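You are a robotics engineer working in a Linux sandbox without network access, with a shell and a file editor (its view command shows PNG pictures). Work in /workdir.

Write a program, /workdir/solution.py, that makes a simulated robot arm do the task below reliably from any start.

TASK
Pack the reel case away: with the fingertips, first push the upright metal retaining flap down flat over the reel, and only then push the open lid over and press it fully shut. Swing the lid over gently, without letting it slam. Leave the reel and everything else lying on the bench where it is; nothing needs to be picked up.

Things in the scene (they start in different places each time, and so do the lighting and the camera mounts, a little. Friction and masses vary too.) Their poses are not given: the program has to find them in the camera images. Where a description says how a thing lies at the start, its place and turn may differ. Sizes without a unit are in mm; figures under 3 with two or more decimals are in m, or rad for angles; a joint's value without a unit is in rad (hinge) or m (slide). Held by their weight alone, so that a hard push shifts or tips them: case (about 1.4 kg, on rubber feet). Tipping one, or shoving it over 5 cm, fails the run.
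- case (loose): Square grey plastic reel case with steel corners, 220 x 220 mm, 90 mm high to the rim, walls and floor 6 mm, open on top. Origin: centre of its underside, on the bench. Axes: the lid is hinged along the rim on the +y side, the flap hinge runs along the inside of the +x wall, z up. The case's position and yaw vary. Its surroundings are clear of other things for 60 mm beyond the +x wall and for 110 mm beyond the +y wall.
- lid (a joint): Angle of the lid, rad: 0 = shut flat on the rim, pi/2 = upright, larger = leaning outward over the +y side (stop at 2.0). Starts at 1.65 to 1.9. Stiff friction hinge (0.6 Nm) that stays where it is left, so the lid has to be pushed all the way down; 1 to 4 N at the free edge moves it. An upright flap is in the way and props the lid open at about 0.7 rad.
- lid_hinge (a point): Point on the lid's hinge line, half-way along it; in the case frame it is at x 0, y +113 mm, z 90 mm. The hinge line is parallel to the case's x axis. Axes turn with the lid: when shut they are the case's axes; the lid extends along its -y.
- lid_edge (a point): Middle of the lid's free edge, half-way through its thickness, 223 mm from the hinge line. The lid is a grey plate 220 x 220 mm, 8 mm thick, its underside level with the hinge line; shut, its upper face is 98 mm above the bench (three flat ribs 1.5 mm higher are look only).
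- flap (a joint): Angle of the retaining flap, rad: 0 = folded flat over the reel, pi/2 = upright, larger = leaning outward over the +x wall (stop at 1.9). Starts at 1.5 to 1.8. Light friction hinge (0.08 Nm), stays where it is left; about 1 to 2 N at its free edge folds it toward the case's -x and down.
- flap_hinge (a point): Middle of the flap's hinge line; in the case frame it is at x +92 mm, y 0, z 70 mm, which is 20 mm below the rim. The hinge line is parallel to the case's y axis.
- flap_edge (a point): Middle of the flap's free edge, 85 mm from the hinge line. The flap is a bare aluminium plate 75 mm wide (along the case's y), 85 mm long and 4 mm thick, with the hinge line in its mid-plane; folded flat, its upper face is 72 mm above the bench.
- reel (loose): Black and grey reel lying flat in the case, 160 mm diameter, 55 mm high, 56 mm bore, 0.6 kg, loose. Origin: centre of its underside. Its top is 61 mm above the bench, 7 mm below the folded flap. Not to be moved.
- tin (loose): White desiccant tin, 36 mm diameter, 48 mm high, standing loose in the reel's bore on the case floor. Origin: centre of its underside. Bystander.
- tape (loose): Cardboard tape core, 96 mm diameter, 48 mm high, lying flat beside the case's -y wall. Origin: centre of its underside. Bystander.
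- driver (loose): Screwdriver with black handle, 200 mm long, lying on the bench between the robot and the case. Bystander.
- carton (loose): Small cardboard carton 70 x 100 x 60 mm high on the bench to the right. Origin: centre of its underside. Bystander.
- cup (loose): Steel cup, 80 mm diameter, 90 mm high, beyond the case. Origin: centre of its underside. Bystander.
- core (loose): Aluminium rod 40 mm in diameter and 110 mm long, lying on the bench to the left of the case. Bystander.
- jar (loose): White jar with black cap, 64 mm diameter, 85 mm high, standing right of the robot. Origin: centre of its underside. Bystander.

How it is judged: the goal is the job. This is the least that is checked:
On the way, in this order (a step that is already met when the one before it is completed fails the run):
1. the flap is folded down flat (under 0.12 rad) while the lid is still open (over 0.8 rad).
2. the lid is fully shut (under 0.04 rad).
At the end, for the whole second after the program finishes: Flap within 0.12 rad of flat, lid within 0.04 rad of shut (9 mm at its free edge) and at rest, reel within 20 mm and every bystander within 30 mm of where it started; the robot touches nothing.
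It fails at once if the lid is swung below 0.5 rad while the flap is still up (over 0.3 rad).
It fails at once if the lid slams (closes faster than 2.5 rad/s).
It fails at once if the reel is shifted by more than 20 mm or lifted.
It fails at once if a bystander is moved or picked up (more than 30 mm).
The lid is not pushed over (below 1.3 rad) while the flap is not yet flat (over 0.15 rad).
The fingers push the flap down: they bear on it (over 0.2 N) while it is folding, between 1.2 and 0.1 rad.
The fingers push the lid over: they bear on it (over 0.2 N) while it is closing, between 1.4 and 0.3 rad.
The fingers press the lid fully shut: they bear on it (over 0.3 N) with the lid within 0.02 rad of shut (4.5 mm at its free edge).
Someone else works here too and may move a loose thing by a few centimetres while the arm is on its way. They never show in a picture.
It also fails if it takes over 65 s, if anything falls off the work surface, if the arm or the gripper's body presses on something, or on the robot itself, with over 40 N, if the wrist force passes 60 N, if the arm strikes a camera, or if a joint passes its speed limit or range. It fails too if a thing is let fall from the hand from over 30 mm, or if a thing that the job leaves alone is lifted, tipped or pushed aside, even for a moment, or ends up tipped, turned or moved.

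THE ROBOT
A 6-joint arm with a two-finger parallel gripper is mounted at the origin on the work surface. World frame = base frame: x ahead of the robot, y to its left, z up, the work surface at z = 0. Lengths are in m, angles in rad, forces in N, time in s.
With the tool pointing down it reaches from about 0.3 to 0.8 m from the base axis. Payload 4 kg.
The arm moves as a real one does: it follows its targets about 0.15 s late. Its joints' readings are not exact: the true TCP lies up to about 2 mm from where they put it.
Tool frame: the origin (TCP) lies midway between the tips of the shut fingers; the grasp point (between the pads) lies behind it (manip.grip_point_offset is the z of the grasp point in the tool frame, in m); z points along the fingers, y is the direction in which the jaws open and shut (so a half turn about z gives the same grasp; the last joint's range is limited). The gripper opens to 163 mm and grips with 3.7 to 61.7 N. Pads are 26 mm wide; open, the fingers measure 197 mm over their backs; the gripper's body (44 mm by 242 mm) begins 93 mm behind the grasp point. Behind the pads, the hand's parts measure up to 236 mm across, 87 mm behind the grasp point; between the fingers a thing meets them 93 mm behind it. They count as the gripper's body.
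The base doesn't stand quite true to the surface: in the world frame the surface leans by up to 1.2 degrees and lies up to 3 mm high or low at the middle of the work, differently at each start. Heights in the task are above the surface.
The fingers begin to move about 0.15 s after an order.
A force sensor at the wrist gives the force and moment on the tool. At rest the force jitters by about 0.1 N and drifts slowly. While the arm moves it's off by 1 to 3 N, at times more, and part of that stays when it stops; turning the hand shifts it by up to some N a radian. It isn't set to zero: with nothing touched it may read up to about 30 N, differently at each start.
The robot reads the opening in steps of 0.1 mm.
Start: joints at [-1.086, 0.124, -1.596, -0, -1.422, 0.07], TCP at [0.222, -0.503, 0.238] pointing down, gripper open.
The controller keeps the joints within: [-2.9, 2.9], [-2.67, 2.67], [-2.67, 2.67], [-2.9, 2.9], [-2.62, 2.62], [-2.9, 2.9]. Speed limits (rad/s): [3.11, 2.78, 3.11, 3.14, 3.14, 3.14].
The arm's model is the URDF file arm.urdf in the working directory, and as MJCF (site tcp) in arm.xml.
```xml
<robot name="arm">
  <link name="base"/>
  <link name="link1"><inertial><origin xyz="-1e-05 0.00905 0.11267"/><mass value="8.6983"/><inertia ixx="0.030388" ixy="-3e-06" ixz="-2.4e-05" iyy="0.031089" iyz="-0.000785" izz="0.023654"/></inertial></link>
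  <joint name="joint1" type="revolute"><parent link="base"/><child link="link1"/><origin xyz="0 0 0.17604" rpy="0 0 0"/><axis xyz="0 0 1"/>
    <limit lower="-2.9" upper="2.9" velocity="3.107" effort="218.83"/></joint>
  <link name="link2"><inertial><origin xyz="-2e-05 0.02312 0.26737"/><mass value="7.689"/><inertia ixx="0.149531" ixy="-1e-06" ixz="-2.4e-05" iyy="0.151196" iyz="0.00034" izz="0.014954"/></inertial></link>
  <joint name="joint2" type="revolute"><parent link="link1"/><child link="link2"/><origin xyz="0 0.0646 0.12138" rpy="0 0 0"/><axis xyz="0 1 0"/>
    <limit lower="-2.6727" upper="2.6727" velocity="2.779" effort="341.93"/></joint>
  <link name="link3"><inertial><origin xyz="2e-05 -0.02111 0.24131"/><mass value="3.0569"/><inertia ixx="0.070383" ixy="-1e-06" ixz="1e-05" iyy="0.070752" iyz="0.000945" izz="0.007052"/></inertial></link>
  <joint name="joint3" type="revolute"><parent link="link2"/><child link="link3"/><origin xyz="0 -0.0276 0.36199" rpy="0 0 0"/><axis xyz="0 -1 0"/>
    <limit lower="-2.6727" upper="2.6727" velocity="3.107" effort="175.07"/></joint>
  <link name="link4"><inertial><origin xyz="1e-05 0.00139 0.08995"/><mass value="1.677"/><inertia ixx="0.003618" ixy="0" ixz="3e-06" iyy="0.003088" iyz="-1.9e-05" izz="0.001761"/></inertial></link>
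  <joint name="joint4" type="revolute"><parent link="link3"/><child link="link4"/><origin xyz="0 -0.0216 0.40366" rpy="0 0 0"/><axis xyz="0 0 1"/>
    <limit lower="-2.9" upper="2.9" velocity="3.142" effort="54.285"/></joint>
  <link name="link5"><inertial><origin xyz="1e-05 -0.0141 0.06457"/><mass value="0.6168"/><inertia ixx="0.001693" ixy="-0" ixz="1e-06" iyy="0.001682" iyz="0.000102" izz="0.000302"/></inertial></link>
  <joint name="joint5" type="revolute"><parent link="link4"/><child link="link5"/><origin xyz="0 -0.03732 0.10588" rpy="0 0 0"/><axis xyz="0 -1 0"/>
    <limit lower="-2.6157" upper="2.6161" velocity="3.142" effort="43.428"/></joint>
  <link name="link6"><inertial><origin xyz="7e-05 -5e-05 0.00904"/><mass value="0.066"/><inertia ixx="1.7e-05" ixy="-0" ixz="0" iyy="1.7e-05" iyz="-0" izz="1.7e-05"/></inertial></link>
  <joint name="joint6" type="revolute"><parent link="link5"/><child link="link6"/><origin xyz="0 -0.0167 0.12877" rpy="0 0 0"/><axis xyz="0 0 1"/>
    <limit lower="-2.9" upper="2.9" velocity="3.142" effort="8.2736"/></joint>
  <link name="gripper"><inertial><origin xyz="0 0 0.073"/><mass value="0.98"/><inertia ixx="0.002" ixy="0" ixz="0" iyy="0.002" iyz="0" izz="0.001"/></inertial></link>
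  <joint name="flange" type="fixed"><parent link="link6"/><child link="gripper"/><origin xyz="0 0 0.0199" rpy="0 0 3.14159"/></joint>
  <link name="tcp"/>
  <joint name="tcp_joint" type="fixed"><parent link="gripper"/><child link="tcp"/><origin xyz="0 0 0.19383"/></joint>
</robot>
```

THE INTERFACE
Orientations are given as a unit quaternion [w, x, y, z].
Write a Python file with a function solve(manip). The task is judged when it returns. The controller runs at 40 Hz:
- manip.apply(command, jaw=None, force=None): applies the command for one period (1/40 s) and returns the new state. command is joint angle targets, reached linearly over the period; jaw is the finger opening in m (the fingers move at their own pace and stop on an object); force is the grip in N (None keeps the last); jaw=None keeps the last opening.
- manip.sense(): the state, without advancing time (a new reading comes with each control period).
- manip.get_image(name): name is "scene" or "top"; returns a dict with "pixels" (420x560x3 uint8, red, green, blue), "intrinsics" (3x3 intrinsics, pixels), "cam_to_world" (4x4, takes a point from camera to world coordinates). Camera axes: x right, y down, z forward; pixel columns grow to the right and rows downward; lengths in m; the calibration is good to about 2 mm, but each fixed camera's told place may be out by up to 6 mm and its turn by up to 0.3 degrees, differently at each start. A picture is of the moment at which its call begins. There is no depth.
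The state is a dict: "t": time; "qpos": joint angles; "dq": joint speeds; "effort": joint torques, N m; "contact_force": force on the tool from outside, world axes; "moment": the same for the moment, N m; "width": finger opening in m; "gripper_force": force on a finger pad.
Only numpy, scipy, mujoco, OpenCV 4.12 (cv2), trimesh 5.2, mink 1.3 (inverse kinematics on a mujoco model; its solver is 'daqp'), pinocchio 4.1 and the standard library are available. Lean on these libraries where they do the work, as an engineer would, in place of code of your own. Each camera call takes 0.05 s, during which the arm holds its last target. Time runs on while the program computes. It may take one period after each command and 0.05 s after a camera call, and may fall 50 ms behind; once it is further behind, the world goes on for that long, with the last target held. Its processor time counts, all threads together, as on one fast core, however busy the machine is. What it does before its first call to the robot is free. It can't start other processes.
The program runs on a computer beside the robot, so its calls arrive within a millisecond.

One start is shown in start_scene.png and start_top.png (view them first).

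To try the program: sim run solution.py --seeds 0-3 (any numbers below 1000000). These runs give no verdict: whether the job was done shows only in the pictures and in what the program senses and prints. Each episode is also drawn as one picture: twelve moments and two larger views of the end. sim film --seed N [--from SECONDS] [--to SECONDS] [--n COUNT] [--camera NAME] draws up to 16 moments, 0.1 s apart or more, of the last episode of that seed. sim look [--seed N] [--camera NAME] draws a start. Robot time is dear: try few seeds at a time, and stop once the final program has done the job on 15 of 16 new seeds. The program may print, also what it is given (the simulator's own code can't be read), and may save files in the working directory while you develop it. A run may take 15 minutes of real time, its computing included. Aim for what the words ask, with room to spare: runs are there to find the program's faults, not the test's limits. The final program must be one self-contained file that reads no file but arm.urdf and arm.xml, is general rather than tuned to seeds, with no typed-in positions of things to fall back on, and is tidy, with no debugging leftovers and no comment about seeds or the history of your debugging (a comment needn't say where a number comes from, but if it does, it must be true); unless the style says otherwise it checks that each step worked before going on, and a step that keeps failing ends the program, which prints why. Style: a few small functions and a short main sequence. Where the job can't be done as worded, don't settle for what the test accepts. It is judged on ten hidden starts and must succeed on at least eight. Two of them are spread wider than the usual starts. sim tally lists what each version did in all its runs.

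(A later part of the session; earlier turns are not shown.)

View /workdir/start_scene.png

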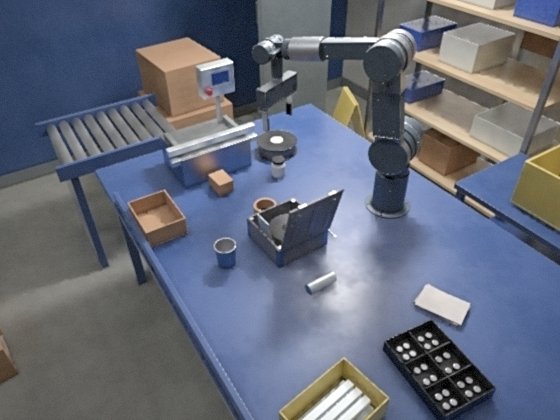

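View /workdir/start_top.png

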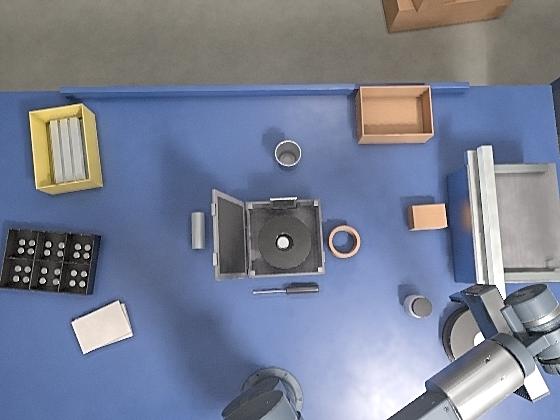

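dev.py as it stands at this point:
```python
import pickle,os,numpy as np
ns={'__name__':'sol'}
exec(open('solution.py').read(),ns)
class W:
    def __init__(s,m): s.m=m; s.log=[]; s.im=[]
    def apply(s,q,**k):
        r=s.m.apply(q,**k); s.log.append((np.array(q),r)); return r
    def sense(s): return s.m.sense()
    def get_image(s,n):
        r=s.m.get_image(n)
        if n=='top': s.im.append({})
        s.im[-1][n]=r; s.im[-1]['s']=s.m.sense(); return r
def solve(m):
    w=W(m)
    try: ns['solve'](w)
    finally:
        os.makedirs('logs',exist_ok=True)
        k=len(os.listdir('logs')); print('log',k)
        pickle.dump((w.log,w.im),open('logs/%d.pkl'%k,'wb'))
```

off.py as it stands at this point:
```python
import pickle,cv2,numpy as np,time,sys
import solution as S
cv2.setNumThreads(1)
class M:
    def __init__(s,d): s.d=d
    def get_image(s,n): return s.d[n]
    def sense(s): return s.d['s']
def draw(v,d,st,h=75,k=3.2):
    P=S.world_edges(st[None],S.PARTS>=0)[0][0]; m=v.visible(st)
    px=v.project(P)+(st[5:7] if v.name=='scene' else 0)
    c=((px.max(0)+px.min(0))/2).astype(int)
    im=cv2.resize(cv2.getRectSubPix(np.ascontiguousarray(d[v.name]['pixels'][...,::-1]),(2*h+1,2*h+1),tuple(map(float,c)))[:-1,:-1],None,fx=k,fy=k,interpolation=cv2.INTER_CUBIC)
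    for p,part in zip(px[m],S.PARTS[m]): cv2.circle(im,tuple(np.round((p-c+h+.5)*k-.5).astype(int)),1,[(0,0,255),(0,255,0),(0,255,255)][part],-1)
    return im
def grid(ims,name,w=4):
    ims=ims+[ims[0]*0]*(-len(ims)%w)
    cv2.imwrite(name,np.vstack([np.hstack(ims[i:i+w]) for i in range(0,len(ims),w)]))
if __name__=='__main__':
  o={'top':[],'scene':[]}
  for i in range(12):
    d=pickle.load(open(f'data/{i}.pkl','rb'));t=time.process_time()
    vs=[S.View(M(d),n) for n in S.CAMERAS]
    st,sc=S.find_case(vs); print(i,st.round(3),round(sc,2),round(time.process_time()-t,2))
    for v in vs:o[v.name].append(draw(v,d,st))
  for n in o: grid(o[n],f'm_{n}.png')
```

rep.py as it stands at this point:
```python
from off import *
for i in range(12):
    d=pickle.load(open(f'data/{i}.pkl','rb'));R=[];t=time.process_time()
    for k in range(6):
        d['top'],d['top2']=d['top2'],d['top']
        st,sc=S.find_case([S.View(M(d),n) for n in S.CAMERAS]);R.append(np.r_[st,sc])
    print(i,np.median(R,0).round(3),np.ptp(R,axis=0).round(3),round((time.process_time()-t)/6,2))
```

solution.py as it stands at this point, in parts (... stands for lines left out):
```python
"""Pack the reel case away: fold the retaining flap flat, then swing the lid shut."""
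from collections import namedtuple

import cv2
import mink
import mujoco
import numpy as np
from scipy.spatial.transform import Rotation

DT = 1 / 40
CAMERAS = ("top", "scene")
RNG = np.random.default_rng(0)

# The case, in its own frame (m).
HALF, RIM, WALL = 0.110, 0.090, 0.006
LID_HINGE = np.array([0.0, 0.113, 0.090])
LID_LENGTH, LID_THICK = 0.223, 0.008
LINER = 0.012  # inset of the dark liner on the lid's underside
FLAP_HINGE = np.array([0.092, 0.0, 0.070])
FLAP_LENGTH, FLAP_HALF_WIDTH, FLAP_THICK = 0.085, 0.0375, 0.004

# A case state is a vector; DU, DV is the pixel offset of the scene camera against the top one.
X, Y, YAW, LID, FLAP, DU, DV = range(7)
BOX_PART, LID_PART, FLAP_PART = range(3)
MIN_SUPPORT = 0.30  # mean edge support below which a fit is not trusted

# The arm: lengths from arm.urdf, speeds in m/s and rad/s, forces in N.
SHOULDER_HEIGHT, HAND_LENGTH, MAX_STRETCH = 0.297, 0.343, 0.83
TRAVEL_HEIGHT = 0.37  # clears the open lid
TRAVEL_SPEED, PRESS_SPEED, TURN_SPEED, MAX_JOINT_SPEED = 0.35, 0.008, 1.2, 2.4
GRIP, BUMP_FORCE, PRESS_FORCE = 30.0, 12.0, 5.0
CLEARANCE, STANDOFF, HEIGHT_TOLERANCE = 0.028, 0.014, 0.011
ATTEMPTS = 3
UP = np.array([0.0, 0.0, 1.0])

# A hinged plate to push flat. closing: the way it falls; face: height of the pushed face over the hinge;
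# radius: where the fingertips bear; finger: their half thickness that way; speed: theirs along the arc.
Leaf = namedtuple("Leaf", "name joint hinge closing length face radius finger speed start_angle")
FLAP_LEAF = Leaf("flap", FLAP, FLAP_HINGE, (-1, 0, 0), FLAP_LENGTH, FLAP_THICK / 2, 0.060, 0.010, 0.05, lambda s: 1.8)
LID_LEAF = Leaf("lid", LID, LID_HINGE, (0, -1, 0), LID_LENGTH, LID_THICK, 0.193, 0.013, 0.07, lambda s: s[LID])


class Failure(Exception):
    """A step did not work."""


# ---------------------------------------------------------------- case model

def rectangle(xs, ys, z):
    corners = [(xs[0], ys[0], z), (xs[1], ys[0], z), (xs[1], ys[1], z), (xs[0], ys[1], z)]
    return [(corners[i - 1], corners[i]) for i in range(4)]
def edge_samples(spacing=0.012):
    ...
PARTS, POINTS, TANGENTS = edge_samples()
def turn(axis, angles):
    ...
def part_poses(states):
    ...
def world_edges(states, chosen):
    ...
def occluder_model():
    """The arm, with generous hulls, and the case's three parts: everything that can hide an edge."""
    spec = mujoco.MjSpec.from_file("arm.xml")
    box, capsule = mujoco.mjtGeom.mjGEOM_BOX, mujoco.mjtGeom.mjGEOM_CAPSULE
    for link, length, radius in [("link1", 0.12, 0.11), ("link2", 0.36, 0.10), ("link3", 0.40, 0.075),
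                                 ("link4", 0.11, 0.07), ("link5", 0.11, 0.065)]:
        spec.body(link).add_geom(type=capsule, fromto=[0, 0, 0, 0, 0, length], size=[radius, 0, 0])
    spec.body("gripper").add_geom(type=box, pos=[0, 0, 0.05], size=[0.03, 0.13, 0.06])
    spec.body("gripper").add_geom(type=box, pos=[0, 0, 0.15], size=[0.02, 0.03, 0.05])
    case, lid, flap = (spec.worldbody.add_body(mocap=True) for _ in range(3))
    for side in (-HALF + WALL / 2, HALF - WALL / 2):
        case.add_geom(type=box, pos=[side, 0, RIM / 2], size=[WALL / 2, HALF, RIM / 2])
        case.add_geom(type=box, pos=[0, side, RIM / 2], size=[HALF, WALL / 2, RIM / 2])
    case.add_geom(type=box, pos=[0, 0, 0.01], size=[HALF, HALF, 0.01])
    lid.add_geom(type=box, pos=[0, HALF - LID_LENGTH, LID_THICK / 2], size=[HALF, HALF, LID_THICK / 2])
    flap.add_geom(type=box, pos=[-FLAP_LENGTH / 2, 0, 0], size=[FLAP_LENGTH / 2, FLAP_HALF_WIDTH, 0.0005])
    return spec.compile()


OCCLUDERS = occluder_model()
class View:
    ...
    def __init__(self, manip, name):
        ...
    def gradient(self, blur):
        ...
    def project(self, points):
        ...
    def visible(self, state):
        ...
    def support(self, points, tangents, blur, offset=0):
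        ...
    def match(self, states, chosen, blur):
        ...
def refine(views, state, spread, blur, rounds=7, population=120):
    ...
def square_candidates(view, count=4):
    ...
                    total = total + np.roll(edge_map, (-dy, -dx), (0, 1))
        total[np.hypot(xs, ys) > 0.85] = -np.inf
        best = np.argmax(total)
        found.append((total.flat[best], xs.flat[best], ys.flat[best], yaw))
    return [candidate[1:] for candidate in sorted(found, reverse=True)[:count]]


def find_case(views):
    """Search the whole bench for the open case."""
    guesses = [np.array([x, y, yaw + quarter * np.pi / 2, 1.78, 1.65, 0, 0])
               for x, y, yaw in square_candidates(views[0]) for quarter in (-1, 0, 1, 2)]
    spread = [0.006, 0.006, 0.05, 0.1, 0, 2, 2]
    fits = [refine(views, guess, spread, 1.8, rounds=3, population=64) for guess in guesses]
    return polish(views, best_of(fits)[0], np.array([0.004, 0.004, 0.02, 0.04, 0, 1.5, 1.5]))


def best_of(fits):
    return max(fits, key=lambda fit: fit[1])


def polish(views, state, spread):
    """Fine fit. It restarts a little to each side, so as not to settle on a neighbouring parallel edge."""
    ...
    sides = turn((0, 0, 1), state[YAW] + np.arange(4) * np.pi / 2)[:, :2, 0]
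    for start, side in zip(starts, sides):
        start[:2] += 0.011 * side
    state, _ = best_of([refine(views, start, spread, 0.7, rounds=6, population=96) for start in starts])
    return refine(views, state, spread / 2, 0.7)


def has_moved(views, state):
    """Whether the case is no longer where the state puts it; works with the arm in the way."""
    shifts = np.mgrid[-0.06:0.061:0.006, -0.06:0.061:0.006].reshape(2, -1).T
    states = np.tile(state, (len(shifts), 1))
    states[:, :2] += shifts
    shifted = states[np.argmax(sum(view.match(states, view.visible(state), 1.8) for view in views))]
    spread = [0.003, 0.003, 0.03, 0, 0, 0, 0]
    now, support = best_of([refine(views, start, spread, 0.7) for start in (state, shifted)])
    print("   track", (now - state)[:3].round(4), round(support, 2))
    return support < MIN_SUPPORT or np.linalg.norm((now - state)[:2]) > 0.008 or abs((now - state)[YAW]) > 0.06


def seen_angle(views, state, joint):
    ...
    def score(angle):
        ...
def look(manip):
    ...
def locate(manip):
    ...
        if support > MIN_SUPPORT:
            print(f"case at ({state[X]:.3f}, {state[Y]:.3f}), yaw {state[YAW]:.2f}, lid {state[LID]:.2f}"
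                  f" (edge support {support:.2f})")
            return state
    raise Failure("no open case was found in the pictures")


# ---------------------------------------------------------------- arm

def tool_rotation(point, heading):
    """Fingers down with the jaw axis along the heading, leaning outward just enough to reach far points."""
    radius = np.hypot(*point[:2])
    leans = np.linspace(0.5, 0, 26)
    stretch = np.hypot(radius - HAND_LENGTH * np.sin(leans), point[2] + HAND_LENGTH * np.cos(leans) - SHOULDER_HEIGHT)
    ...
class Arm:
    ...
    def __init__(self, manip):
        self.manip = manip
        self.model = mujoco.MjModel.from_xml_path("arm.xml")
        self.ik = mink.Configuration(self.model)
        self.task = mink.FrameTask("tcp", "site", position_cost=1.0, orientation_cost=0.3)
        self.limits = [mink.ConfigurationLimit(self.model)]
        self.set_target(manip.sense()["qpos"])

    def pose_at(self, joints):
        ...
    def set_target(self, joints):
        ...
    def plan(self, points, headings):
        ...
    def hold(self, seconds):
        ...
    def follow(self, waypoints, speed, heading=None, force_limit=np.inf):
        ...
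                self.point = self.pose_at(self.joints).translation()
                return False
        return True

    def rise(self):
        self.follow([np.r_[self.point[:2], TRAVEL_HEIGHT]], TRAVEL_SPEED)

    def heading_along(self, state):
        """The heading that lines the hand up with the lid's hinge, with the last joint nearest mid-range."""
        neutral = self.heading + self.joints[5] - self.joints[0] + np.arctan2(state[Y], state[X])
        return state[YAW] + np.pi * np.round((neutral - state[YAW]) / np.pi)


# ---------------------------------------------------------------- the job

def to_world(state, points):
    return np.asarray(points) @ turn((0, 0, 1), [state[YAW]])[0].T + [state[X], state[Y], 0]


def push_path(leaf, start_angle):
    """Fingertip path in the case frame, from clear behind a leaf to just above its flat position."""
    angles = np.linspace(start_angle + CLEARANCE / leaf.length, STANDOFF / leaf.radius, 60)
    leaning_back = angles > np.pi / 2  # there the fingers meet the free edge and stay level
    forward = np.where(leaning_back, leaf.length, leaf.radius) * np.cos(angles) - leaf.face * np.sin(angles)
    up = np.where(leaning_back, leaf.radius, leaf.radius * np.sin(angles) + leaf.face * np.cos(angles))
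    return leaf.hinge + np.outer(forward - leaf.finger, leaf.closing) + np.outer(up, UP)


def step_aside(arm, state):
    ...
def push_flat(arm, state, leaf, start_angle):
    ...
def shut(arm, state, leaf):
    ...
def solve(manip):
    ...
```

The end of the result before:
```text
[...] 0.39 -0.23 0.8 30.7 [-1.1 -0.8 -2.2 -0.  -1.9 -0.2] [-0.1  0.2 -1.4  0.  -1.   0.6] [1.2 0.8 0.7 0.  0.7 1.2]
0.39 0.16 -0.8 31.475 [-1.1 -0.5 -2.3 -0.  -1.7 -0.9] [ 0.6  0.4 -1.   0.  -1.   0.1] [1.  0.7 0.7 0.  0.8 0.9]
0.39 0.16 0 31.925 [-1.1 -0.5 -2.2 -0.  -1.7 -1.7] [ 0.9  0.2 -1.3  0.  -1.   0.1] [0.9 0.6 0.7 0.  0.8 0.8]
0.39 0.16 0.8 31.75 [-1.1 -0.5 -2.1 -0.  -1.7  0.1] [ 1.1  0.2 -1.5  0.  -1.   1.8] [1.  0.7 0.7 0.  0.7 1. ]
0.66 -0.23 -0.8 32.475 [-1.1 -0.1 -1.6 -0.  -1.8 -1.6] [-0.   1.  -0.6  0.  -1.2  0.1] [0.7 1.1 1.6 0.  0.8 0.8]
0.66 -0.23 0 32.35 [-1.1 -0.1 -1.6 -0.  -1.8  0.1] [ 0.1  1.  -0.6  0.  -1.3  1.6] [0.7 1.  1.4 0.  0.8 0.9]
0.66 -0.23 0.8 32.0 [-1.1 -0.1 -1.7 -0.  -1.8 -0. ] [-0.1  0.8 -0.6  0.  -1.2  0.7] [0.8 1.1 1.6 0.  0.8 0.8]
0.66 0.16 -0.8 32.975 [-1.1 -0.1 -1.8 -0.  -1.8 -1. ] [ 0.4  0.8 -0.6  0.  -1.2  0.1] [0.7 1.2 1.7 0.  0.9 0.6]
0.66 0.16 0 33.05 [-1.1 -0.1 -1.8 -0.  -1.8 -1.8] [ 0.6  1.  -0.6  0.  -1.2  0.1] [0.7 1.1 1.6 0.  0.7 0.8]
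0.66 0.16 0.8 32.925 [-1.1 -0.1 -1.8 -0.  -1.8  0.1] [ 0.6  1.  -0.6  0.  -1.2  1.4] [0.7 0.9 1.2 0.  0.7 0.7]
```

```bash
cd /workdir; sim run dev.py --seeds 0-1 --film; ls pics
```

```text
seed 0: ran (30.78 s, 1.56 s of it while the program computed)
  peaks (forces smoothed over 0.04 s; joint_speed as a share of its limit): {'wrist_N': 13.35, 'joint_speed': 0.25}
  printed:
    case at (0.463, -0.017), yaw -0.59, lid 1.76 (edge support 0.46)
       track [ 0.0007 -0.0003 -0.0043] 0.46
       track [ 0.0015 -0.0008  0.0054] 0.47
    flap: pressed with 10.5 N, +4.1 mm from its nominal flat height
    flap seen 0.0 None
       track [-0.0003  0.     -0.0002] 0.47
       track [-0.0003  0.0001 -0.0006] 0.47
    lid: pressed with 12.1 N, +4.2 mm from its nominal flat height
    lid seen 0.04 None
    done: flap flat, lid shut
    log 1
seed 1: ran (31.72 s, 1.77 s of it while the program computed)
  peaks (forces smoothed over 0.04 s; joint_speed as a share of its limit): {'wrist_N': 11.6, 'joint_speed': 0.26}
  printed:
    case at (0.528, 0.051), yaw 0.49, lid 1.64 (edge support 0.43)
       track [-0.0004 -0.0022  0.0113] 0.42
       track [-0.0005 -0.0028  0.0121] 0.43
    flap: pressed with 10.1 N, +0.6 mm from its nominal flat height
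    flap seen 0.0 None
       track [-0.0011 -0.0008  0.    ] 0.45
       track [-0.001  -0.001   0.0015] 0.44
    lid: pressed with 9.6 N, +1.4 mm from its nominal flat height
    lid seen 0.0 None
    done: flap flat, lid shut
    log 0
seed 0 drawn, picture: /workdir/pics/film_14_0.png
seed 1 drawn, picture: /workdir/pics/film_14_1.png
2 run
film_14_0.png
film_14_1.png
```

View /workdir/pics/film_14_1.png

```bash
cd /workdir; cat > plot.py <<'E'
import pickle,sys,numpy as np,cv2,solution as S
class M:
    def sense(s): return dict(qpos=np.zeros(6))
a=S.Arm(M());rows=[]
for k in sys.argv[1:]:
    log,_=pickle.load(open(f'logs/{k}.pkl','rb'))
    t=np.array([r['t'] for q,r in log]);F=np.array([r['contact_force'] for q,r in log]);F-=F[0]
    z=np.array([a.pose_at(r['qpos']).translation()[2] for q,r in log])
    im=np.full((480,1800,3),255,np.uint8);X=t/t[-1]*1790
    for f in range(-6,16,2): cv2.line(im,(0,330-f*20),(1800,330-f*20),(220,)*3);cv2.putText(im,str(f),(0,330-f*20),0,.4,(0,0,0))
    for s in range(0,int(t[-1]),2): cv2.putText(im,str(s),(int(s/t[-1]*1790),475),0,.4,(0,0,0))
    for y,c in((F[:,0],(0,0,255)),(F[:,1],(0,160,0)),(F[:,2],(255,0,0)),(z*40,(0,0,0))):
        cv2.polylines(im,[np.c_[X,330-y*20].astype(np.int32)],False,c)
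    rows.append(im);print('width',log[-1][1]['width'])
cv2.imwrite('p.png',np.vstack(rows))
E
python3 plot.py 0 1; sim film --seed 1 --from 5 --to 12 --n 12 --camera scene
```

View /workdir/p.png

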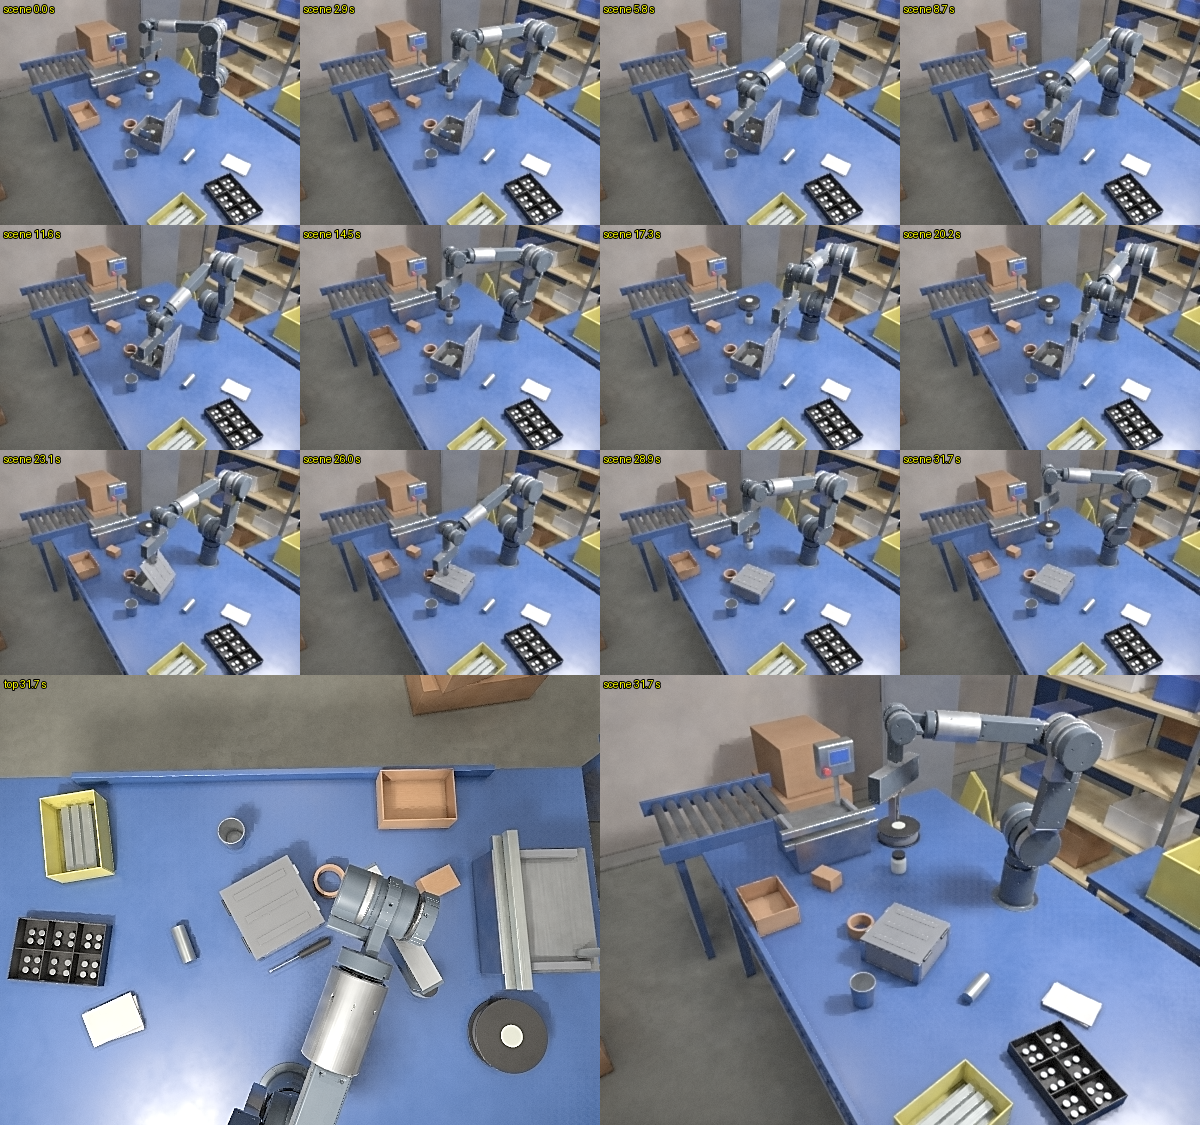

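```text
width 0.00048
width 0.00048
picture: /workdir/pics/part_0_1.png
```

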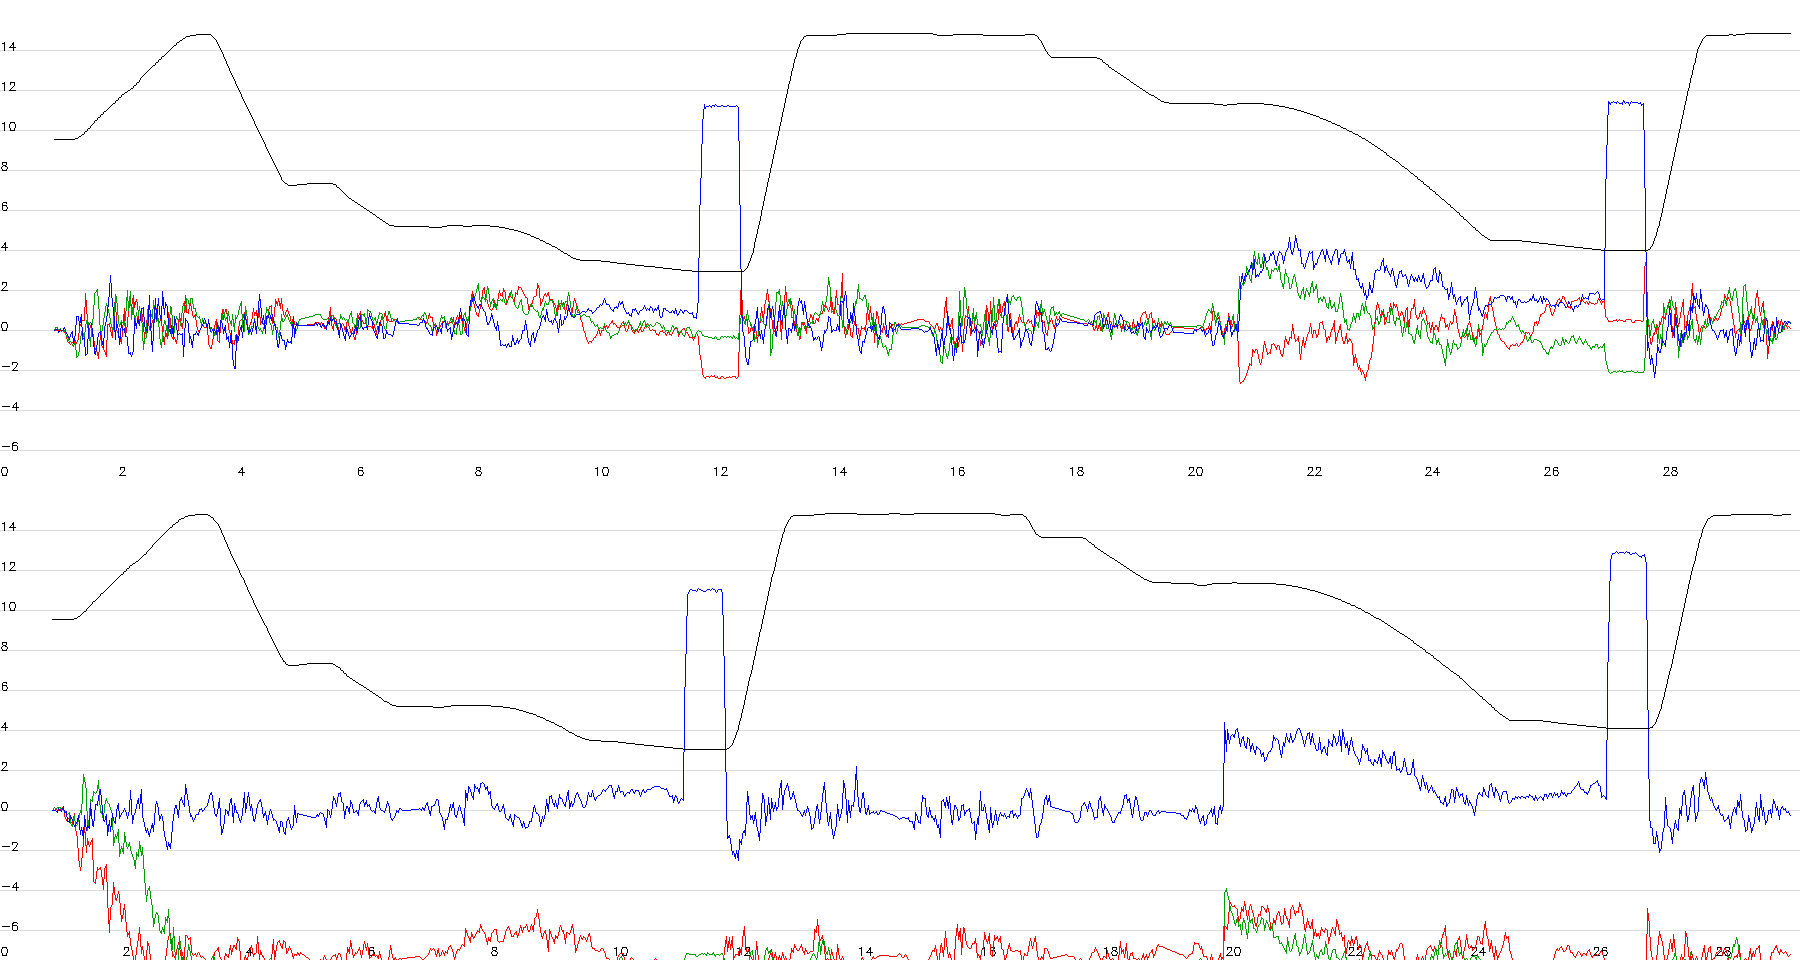

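```bash
cd /workdir; cat > seq.py <<'E'
import pickle,sys,cv2,numpy as np
rows=[]
for k in sys.argv[1:]:
  _,ims=pickle.load(open(f'logs/{k}.pkl','rb'))
  for n in('top','scene'):
    r=[]
    for d in ims[1:7]:
        d=d[n];T=np.linalg.inv(d['cam_to_world']);q=d['intrinsics']@(T[:3,:3]@[.52,.02,.17]+T[:3,3])
        r.append(cv2.resize(cv2.getRectSubPix(np.ascontiguousarray(d['pixels'][...,::-1]),(200,200),tuple(q[:2]/q[2])),(330,330),interpolation=cv2.INTER_CUBIC))
    rows.append(np.hstack(r))
cv2.imwrite('z.png',np.vstack(rows))
E
python3 seq.py 0 1; sim film --seed 1 --from 7 --to 12 --n 6 --camera top
```

View /workdir/z.png

View /workdir/pics/part_0_1.png

```text
picture: /workdir/pics/part_1_1.png
```

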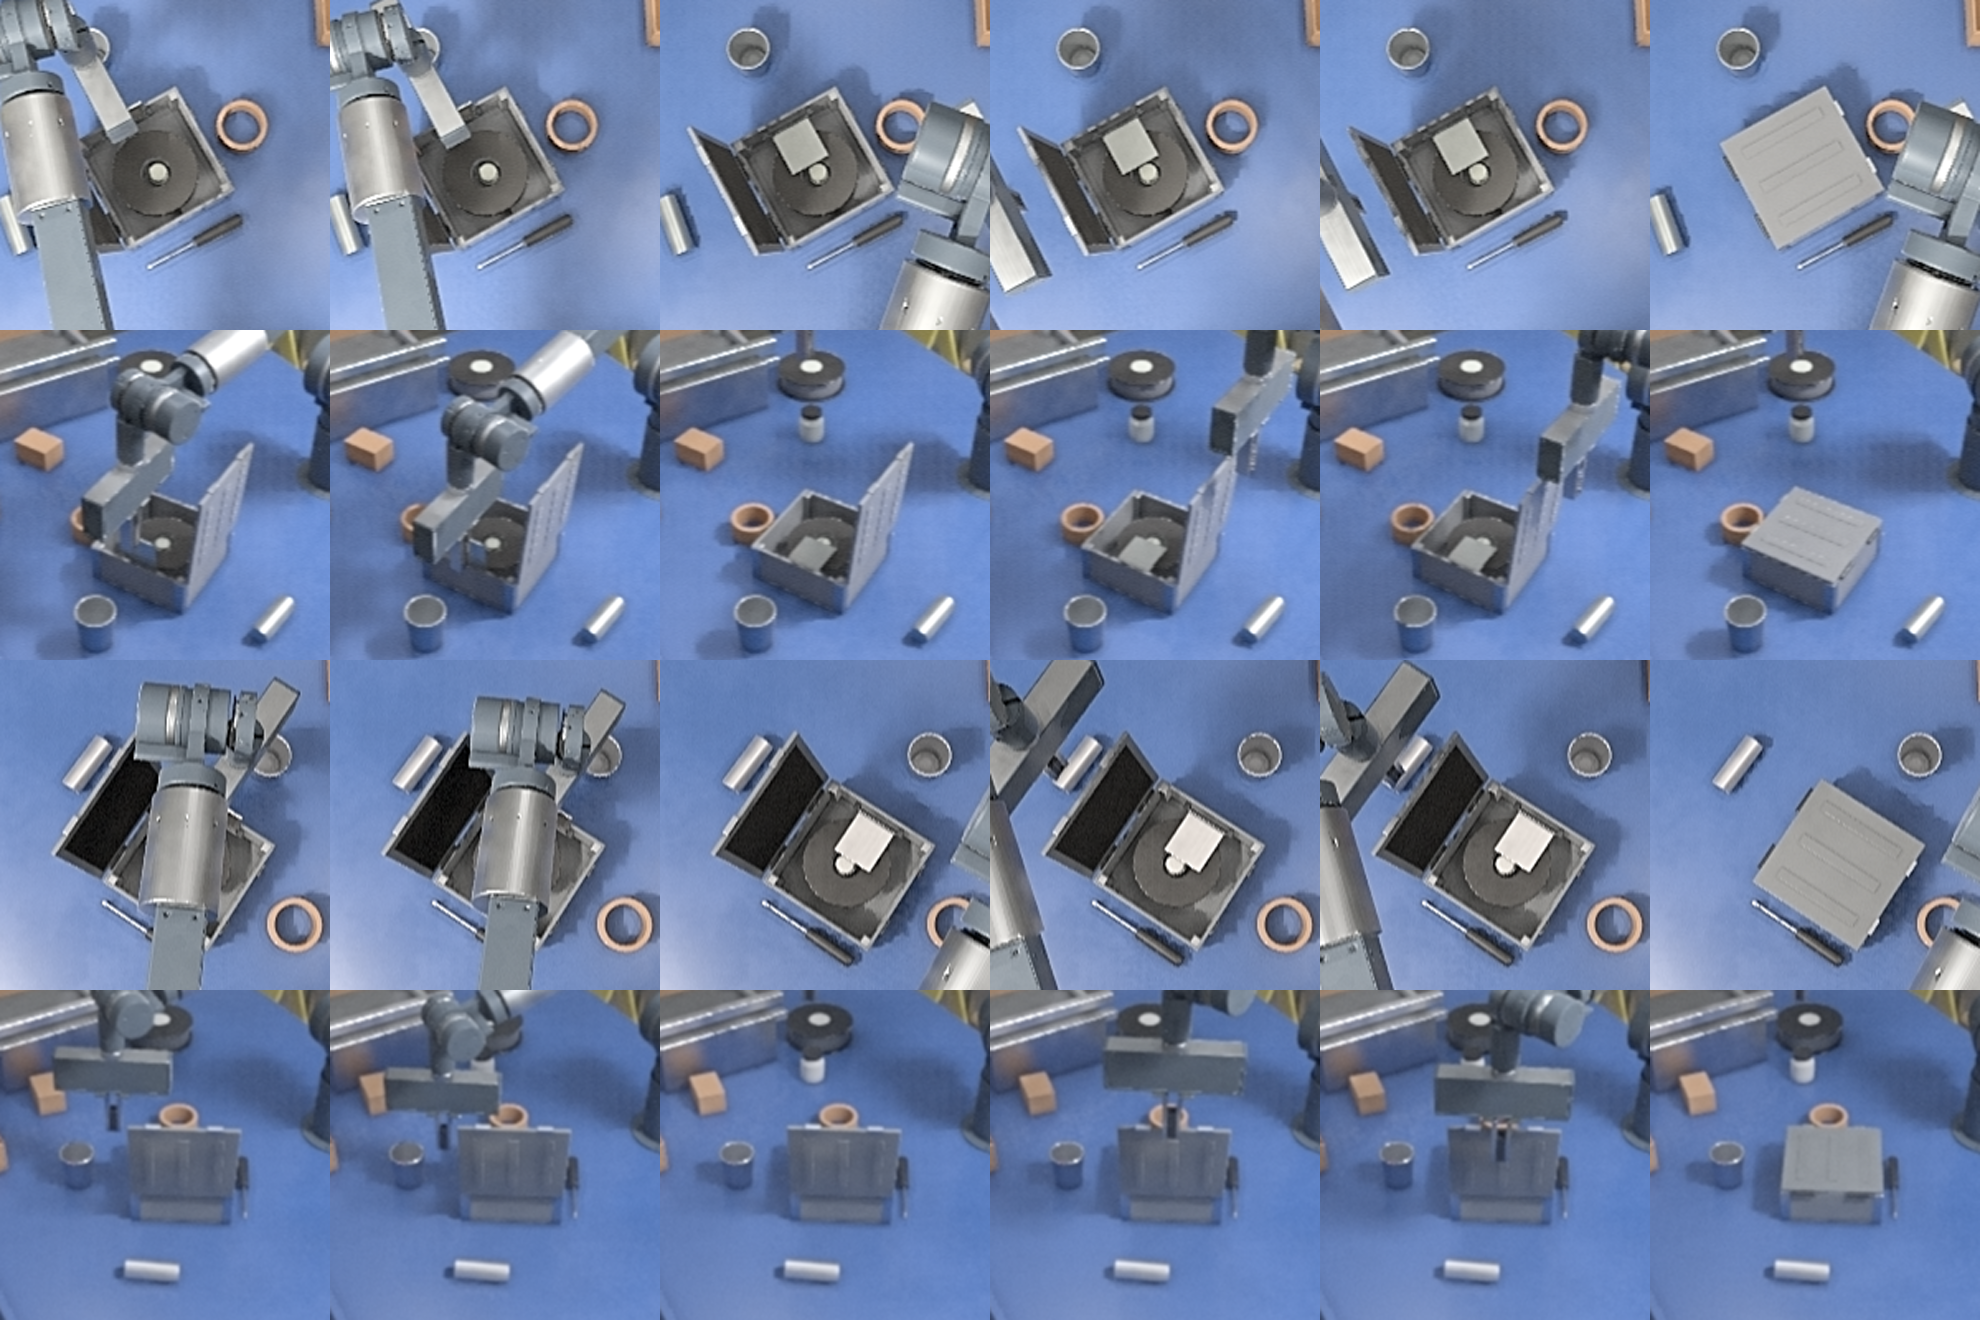

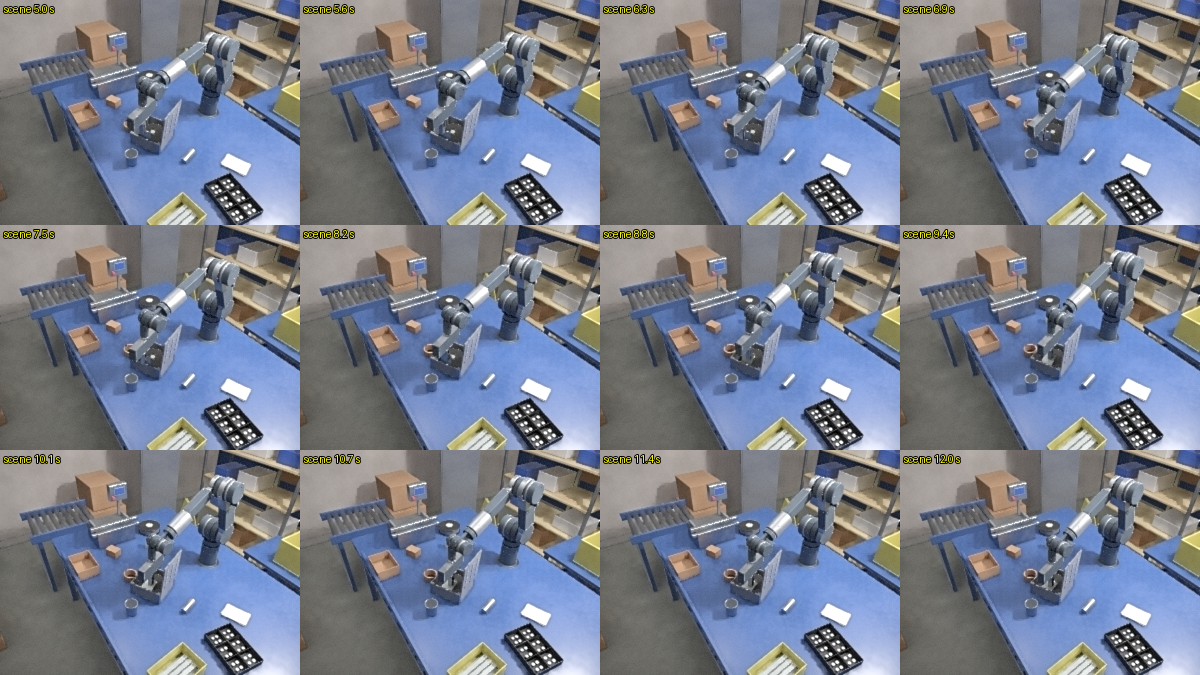

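```bash
cd /workdir; python3 - <<'E'
s=open('solution.py').read()
def sub(a,b):
    global s
    assert s.count(a)==1,a
    s=s.replace(a,b)
def between(a,b,new):
    global s
    i=s.index(a); j=s.index(b,i) if b else len(s)
    s=s[:i]+new+s[j:]
between('"""Pack','from collections','''"""Pack the reel case away: fold the retaining flap flat, then swing the lid shut.

The case is found by fitting a model of its edges to both camera pictures. Flap and lid are each pushed
along an arc about their hinge with the shut fingertips, pressed until the wrist feels the stop, and then
checked by the height of that stop and by sight.
"""
''')
between('# A hinged plate','class Failure','''# A hinged plate to push flat. closing: the way it falls; face: height of the pushed face over the hinge;
# radius: where the fingertips bear; finger: their half thickness that way; speed: theirs along the arc;
# looks_flat: the largest angle, as read from the pictures, that still agrees with a flat plate.
Leaf = namedtuple("Leaf", "name joint hinge closing length face radius finger speed looks_flat")
FLAP_LEAF = Leaf("flap", FLAP, FLAP_HINGE, (-1, 0, 0), FLAP_LENGTH, FLAP_THICK / 2, 0.060, 0.010, 0.05, 0.35)
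LID_LEAF = Leaf("lid", LID, LID_HINGE, (0, -1, 0), LID_LENGTH, LID_THICK, 0.193, 0.013, 0.07, 0.15)


''')
sub('''    """A step did not work."""
''','''    """The job cannot go on."""


class Setback(Exception):
    """One attempt at a step did not work."""
''')
sub('''CLEARANCE, STANDOFF, HEIGHT_TOLERANCE = 0.028, 0.014, 0.011
''','''CLEARANCE = 0.028  # kept between fingers and plate on the way in
STANDOFF = 0.016  # height over the flat position at which the slow press begins
''')
sub('''FLAP_LENGTH, FLAP_HALF_WIDTH, FLAP_THICK = 0.085, 0.0375, 0.004
''','''FLAP_LENGTH, FLAP_HALF_WIDTH, FLAP_THICK = 0.085, 0.0375, 0.004
LID_OPEN, FLAP_OPEN, FLAP_WIDEST = 1.78, 1.65, 1.8  # middles of the starting ranges, and the flap's most
''')
sub('''    spec.body("gripper").add_geom(type=box, pos=[0, 0, 0.05]''','''    spec.body("link5").add_geom(type=capsule, fromto=[0, -0.03, 0, 0, 0.07, 0], size=[0.06, 0, 0])
    spec.body("gripper").add_geom(type=box, pos=[0, 0, 0.05]''')
between('def find_case','def best_of','')
between('def has_moved','# ---------------------------------------------------------------- arm','''def with_seen_angle(views, state, joint):
    """The state with its lid or flap at the angle that explains the pictures best."""
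    def score(trial):
        masks = [view.visible(trial) for view in views]
        return sum(view.match(trial[None], mask, 0.7)[0] - 0.1 * mask.sum() for view, mask in zip(views, masks))

    trials = np.tile(state, (49, 1))
    trials[:, joint] = np.linspace(0, 1.92, len(trials))
    return max(trials, key=score)


def find_case(views, last):
    """Search the bench for the case, helped by its last known state if there is one."""
    squares = square_candidates(views[0])
    if last is None:
        guesses = [np.array([x, y, yaw + quarter * np.pi / 2, LID_OPEN, FLAP_OPEN, 0, 0])
                   for x, y, yaw in squares for quarter in (-1, 0, 1, 2)]
    else:
        guesses = [np.r_[x, y, yaw + np.round((last[YAW] - yaw) / (np.pi / 2)) * np.pi / 2, last[LID:]]
                   for x, y, yaw in squares] + [with_seen_angle(views, last, LID)]
    spread = np.array([0.006, 0.006, 0.05, 0.1, 0, 2, 2])
    state, _ = best_of([refine(views, guess, spread, 1.8, rounds=3, population=64) for guess in guesses])
    return polish(views, state, np.array([0.004, 0.004, 0.02, 0.04, 0, 1.5, 1.5]))


def has_moved(views, state):
    """Whether the case is no longer where the state puts it; works with the arm partly in the way."""
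    shifts = np.mgrid[-0.06:0.061:0.006, -0.06:0.061:0.006].reshape(2, -1).T
    states = np.tile(state, (len(shifts), 1))
    states[:, :2] += shifts
    shifted = states[np.argmax(sum(view.match(states, view.visible(state), 1.8) for view in views))]
    spread = [0.003, 0.003, 0.03, 0, 0, 0, 0]
    now, support = best_of([refine(views, start, spread, 0.7) for start in (state, shifted)])
    change = now - state
    return support < MIN_SUPPORT or np.hypot(change[X], change[Y]) > 0.009 or abs(change[YAW]) > 0.07


def look(manip):
    return [View(manip, name) for name in CAMERAS]


def locate(manip, last=None):
    """The state of the case, from fresh pictures."""
    for _ in range(ATTEMPTS):
        views = look(manip)
        state, support = find_case(views, last)
        if support > MIN_SUPPORT:
            if state[LID] > 1.3:  # further over, the lid hides the flap
                state = with_seen_angle(views, state, FLAP)
            print(f"case at ({state[X]:.3f}, {state[Y]:.3f}), yaw {state[YAW]:.2f}, lid {state[LID]:.2f},"
                  f" flap {state[FLAP]:.2f} (edge support {support:.2f})")
            return state
    raise Failure("the case was not found in the pictures")


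''')
between('        self.set_target(manip','    def plan','''        self.joints = np.array(manip.sense()["qpos"])
        pose = self.pose_at(self.joints)
        jaw_axis = pose.rotation().as_matrix()[:, 1]
        self.point, self.heading = pose.translation(), np.arctan2(jaw_axis[1], jaw_axis[0])

    def pose_at(self, joints):
        self.ik.update(joints)
        return self.ik.get_transform_frame_to_world("tcp", "site")

''')
between('    def rise','    def heading_along','')
between('def push_path',None,'''def push_path(leaf, state):
    """Fingertip path from clear behind a leaf to just above its flat position."""
    start = FLAP_WIDEST if leaf is FLAP_LEAF else state[LID]  # the upright flap is too small to measure well
    angles = np.linspace(start + CLEARANCE / leaf.length, STANDOFF / leaf.radius, 60)
    leaning_back = angles > np.pi / 2  # there the fingers meet the free edge and stay level
    forward = np.where(leaning_back, leaf.length, leaf.radius) * np.cos(angles) - leaf.face * np.sin(angles)
    up = np.where(leaning_back, leaf.radius, leaf.radius * np.sin(angles) + leaf.face * np.cos(angles))
    return to_world(state, leaf.hinge + np.outer(forward - leaf.finger, leaf.closing) + np.outer(up, UP))


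def get_behind(arm, state, leaf, start):
    """Bring the fingertips down to the start of a push, making sure that the case is still in place."""
    hover = start + UP * (leaf.length - leaf.radius + CLEARANCE)
    entry = hover[:2] if leaf is LID_LEAF else state[:2]
    arm.follow([np.r_[entry, TRAVEL_HEIGHT]], TRAVEL_SPEED, arm.heading_along(state))
    for point, speed in ((hover, 0.2), (start, 0.05)):
        if not arm.follow([point], speed, force_limit=BUMP_FORCE):
            raise Setback("the hand met something on the way in")
        arm.hold(0.2)
        if has_moved(look(arm.manip), state):
            raise Setback("the case has been moved")


def push_flat(arm, state, leaf):
    """Swing a leaf over and press it on its stop. Returns the bench height that the stop implies."""
    path = push_path(leaf, state)
    get_behind(arm, state, leaf, path[0])
    if not arm.follow(path, leaf.speed, force_limit=BUMP_FORCE):
        raise Setback("it resisted too much")
    before = arm.hold(0.2)
    if arm.follow([path[-1] - UP * 2 * STANDOFF], PRESS_SPEED, force_limit=PRESS_FORCE):
        raise Setback("the fingers felt no stop")
    force = (arm.hold(0.4) - before)[2]
    bench = arm.point[2] - leaf.hinge[2] - leaf.face
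    print(f"{leaf.name}: pressed with {force:.1f} N, {1000 * bench:+.1f} mm from its nominal flat height")
    return bench


def step_aside(arm, state):
    """Lift the hand and park it where both cameras see the whole case."""
    bearing = np.arctan2(state[Y], state[X]) - 0.65
    arm.follow([np.r_[arm.point[:2], TRAVEL_HEIGHT]], TRAVEL_SPEED)
    arm.follow([[0.48 * np.cos(bearing), 0.48 * np.sin(bearing), TRAVEL_HEIGHT]], TRAVEL_SPEED)
    arm.hold(0.2)


def shut(arm, state, leaf, bench, tolerance):
    """Push a leaf flat until touch and sight both confirm it. Returns the new state and bench height."""
    for _ in range(ATTEMPTS):
        try:
            felt = push_flat(arm, state, leaf)
            problem = "it stopped at the wrong height" if abs(felt - bench) > tolerance else None
        except Setback as setback:
            problem = str(setback)
        step_aside(arm, state)
        state = locate(arm.manip, state)
        if problem is None and state[leaf.joint] < leaf.looks_flat:
            return state, felt
        problem = problem or "it does not look flat"
        print(f"{leaf.name}: {problem}")
    raise Failure(f"the {leaf.name} is not flat after {ATTEMPTS} attempts: {problem}")


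def solve(manip):
    try:
        arm = Arm(manip)
        state = locate(manip)
        state, bench = shut(arm, state, FLAP_LEAF, bench=0.0, tolerance=0.013)
        shut(arm, state, LID_LEAF, bench, tolerance=0.005)
        print("done: flap flat, lid shut")
    except Failure as failure:
        print("stopped:", failure)
''')
open('solution.py','w').write(s)
E
cat > chk.py <<'E'
from off import *
for i in range(12):
    d=pickle.load(open(f'data/{i}.pkl','rb'));st=S.locate(M(d));vs=S.look(M(d))
    hit=0;ok=0
    for k in range(8):   # pretend the case was believed to be elsewhere
        a=np.random.rand()*6.28;w=st.copy();w[:2]+=np.random.uniform(.015,.05)*np.array([np.cos(a),np.sin(a)]);w[2]+=np.random.uniform(-.25,.25)*(k%2)
        hit+=S.has_moved(vs,w)
        if k<4: n,_=S.find_case(vs,w); ok+=np.linalg.norm(n[:2]-st[:2])<.004 and abs(n[3]-st[3])<.03
    print('   detected',hit,'/8 refound',ok,'/4')
for k in (0,1):
    _,ims=pickle.load(open(f'logs/{k}.pkl','rb'));st=S.locate(M(ims[0]))
    for j in (1,2):
        vs=S.look(M(ims[j]));print('  occluded',S.has_moved(vs,st),[int(S.has_moved(vs,st+np.r_[.02*np.cos(a),.02*np.sin(a),0,0,0,0,0])) for a in np.arange(8)*.785])
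    st=S.locate(M(ims[3]),st);S.locate(M(ims[6]),st)
E
OMP_NUM_THREADS=1 OPENBLAS_NUM_THREADS=1 python3 chk.py
```

```text
case at (0.463, -0.017), yaw -0.59, lid 1.76, flap 1.80 (edge support 0.46)
   detected 8 /8 refound 4 /4
case at (0.549, -0.139), yaw 0.07, lid 1.72, flap 1.68 (edge support 0.41)
   detected 8 /8 refound 4 /4
case at (0.427, -0.195), yaw -0.50, lid 1.76, flap 1.32 (edge support 0.44)
   detected 8 /8 refound 4 /4
case at (0.536, -0.068), yaw -0.51, lid 1.76, flap 1.36 (edge support 0.43)
   detected 8 /8 refound 4 /4
case at (0.528, 0.051), yaw 0.49, lid 1.64, flap 1.60 (edge support 0.43)
   detected 8 /8 refound 4 /4
case at (0.601, 0.111), yaw -0.33, lid 1.72, flap 1.44 (edge support 0.44)
   detected 8 /8 refound 4 /4
case at (0.470, 0.009), yaw -0.27, lid 1.83, flap 1.64 (edge support 0.43)
   detected 8 /8 refound 4 /4
case at (0.577, -0.104), yaw -0.17, lid 1.89, flap 1.52 (edge support 0.39)
   detected 8 /8 refound 4 /4
case at (0.612, 0.012), yaw 0.30, lid 1.77, flap 1.76 (edge support 0.43)
   detected 8 /8 refound 4 /4
case at (0.610, -0.142), yaw 0.30, lid 1.68, flap 1.72 (edge support 0.41)
   detected 8 /8 refound 4 /4
case at (0.462, -0.137), yaw -0.43, lid 1.68, flap 1.20 (edge support 0.42)
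   detected 8 /8 refound 4 /4
case at (0.433, -0.044), yaw -0.56, lid 1.80, flap 1.52 (edge support 0.44)
   detected 8 /8 refound 4 /4
case at (0.528, 0.051), yaw 0.49, lid 1.64, flap 1.60 (edge support 0.43)
  occluded False [1, 1, 1, 1, 1, 1, 1, 1]
  occluded False [1, 1, 1, 1, 1, 1, 1, 1]
case at (0.527, 0.050), yaw 0.49, lid 1.63, flap 0.00 (edge support 0.42)
case at (0.528, 0.047), yaw 0.50, lid -0.02, flap 0.00 (edge support 0.48)
case at (0.463, -0.017), yaw -0.59, lid 1.76, flap 1.80 (edge support 0.46)
  occluded False [1, 1, 1, 1, 1, 1, 1, 1]
  occluded False [1, 1, 1, 1, 1, 1, 1, 1]
case at (0.462, -0.017), yaw -0.59, lid 1.76, flap 0.04 (edge support 0.45)
case at (0.462, -0.017), yaw -0.58, lid -0.03, flap 0.04 (edge support 0.49)
```

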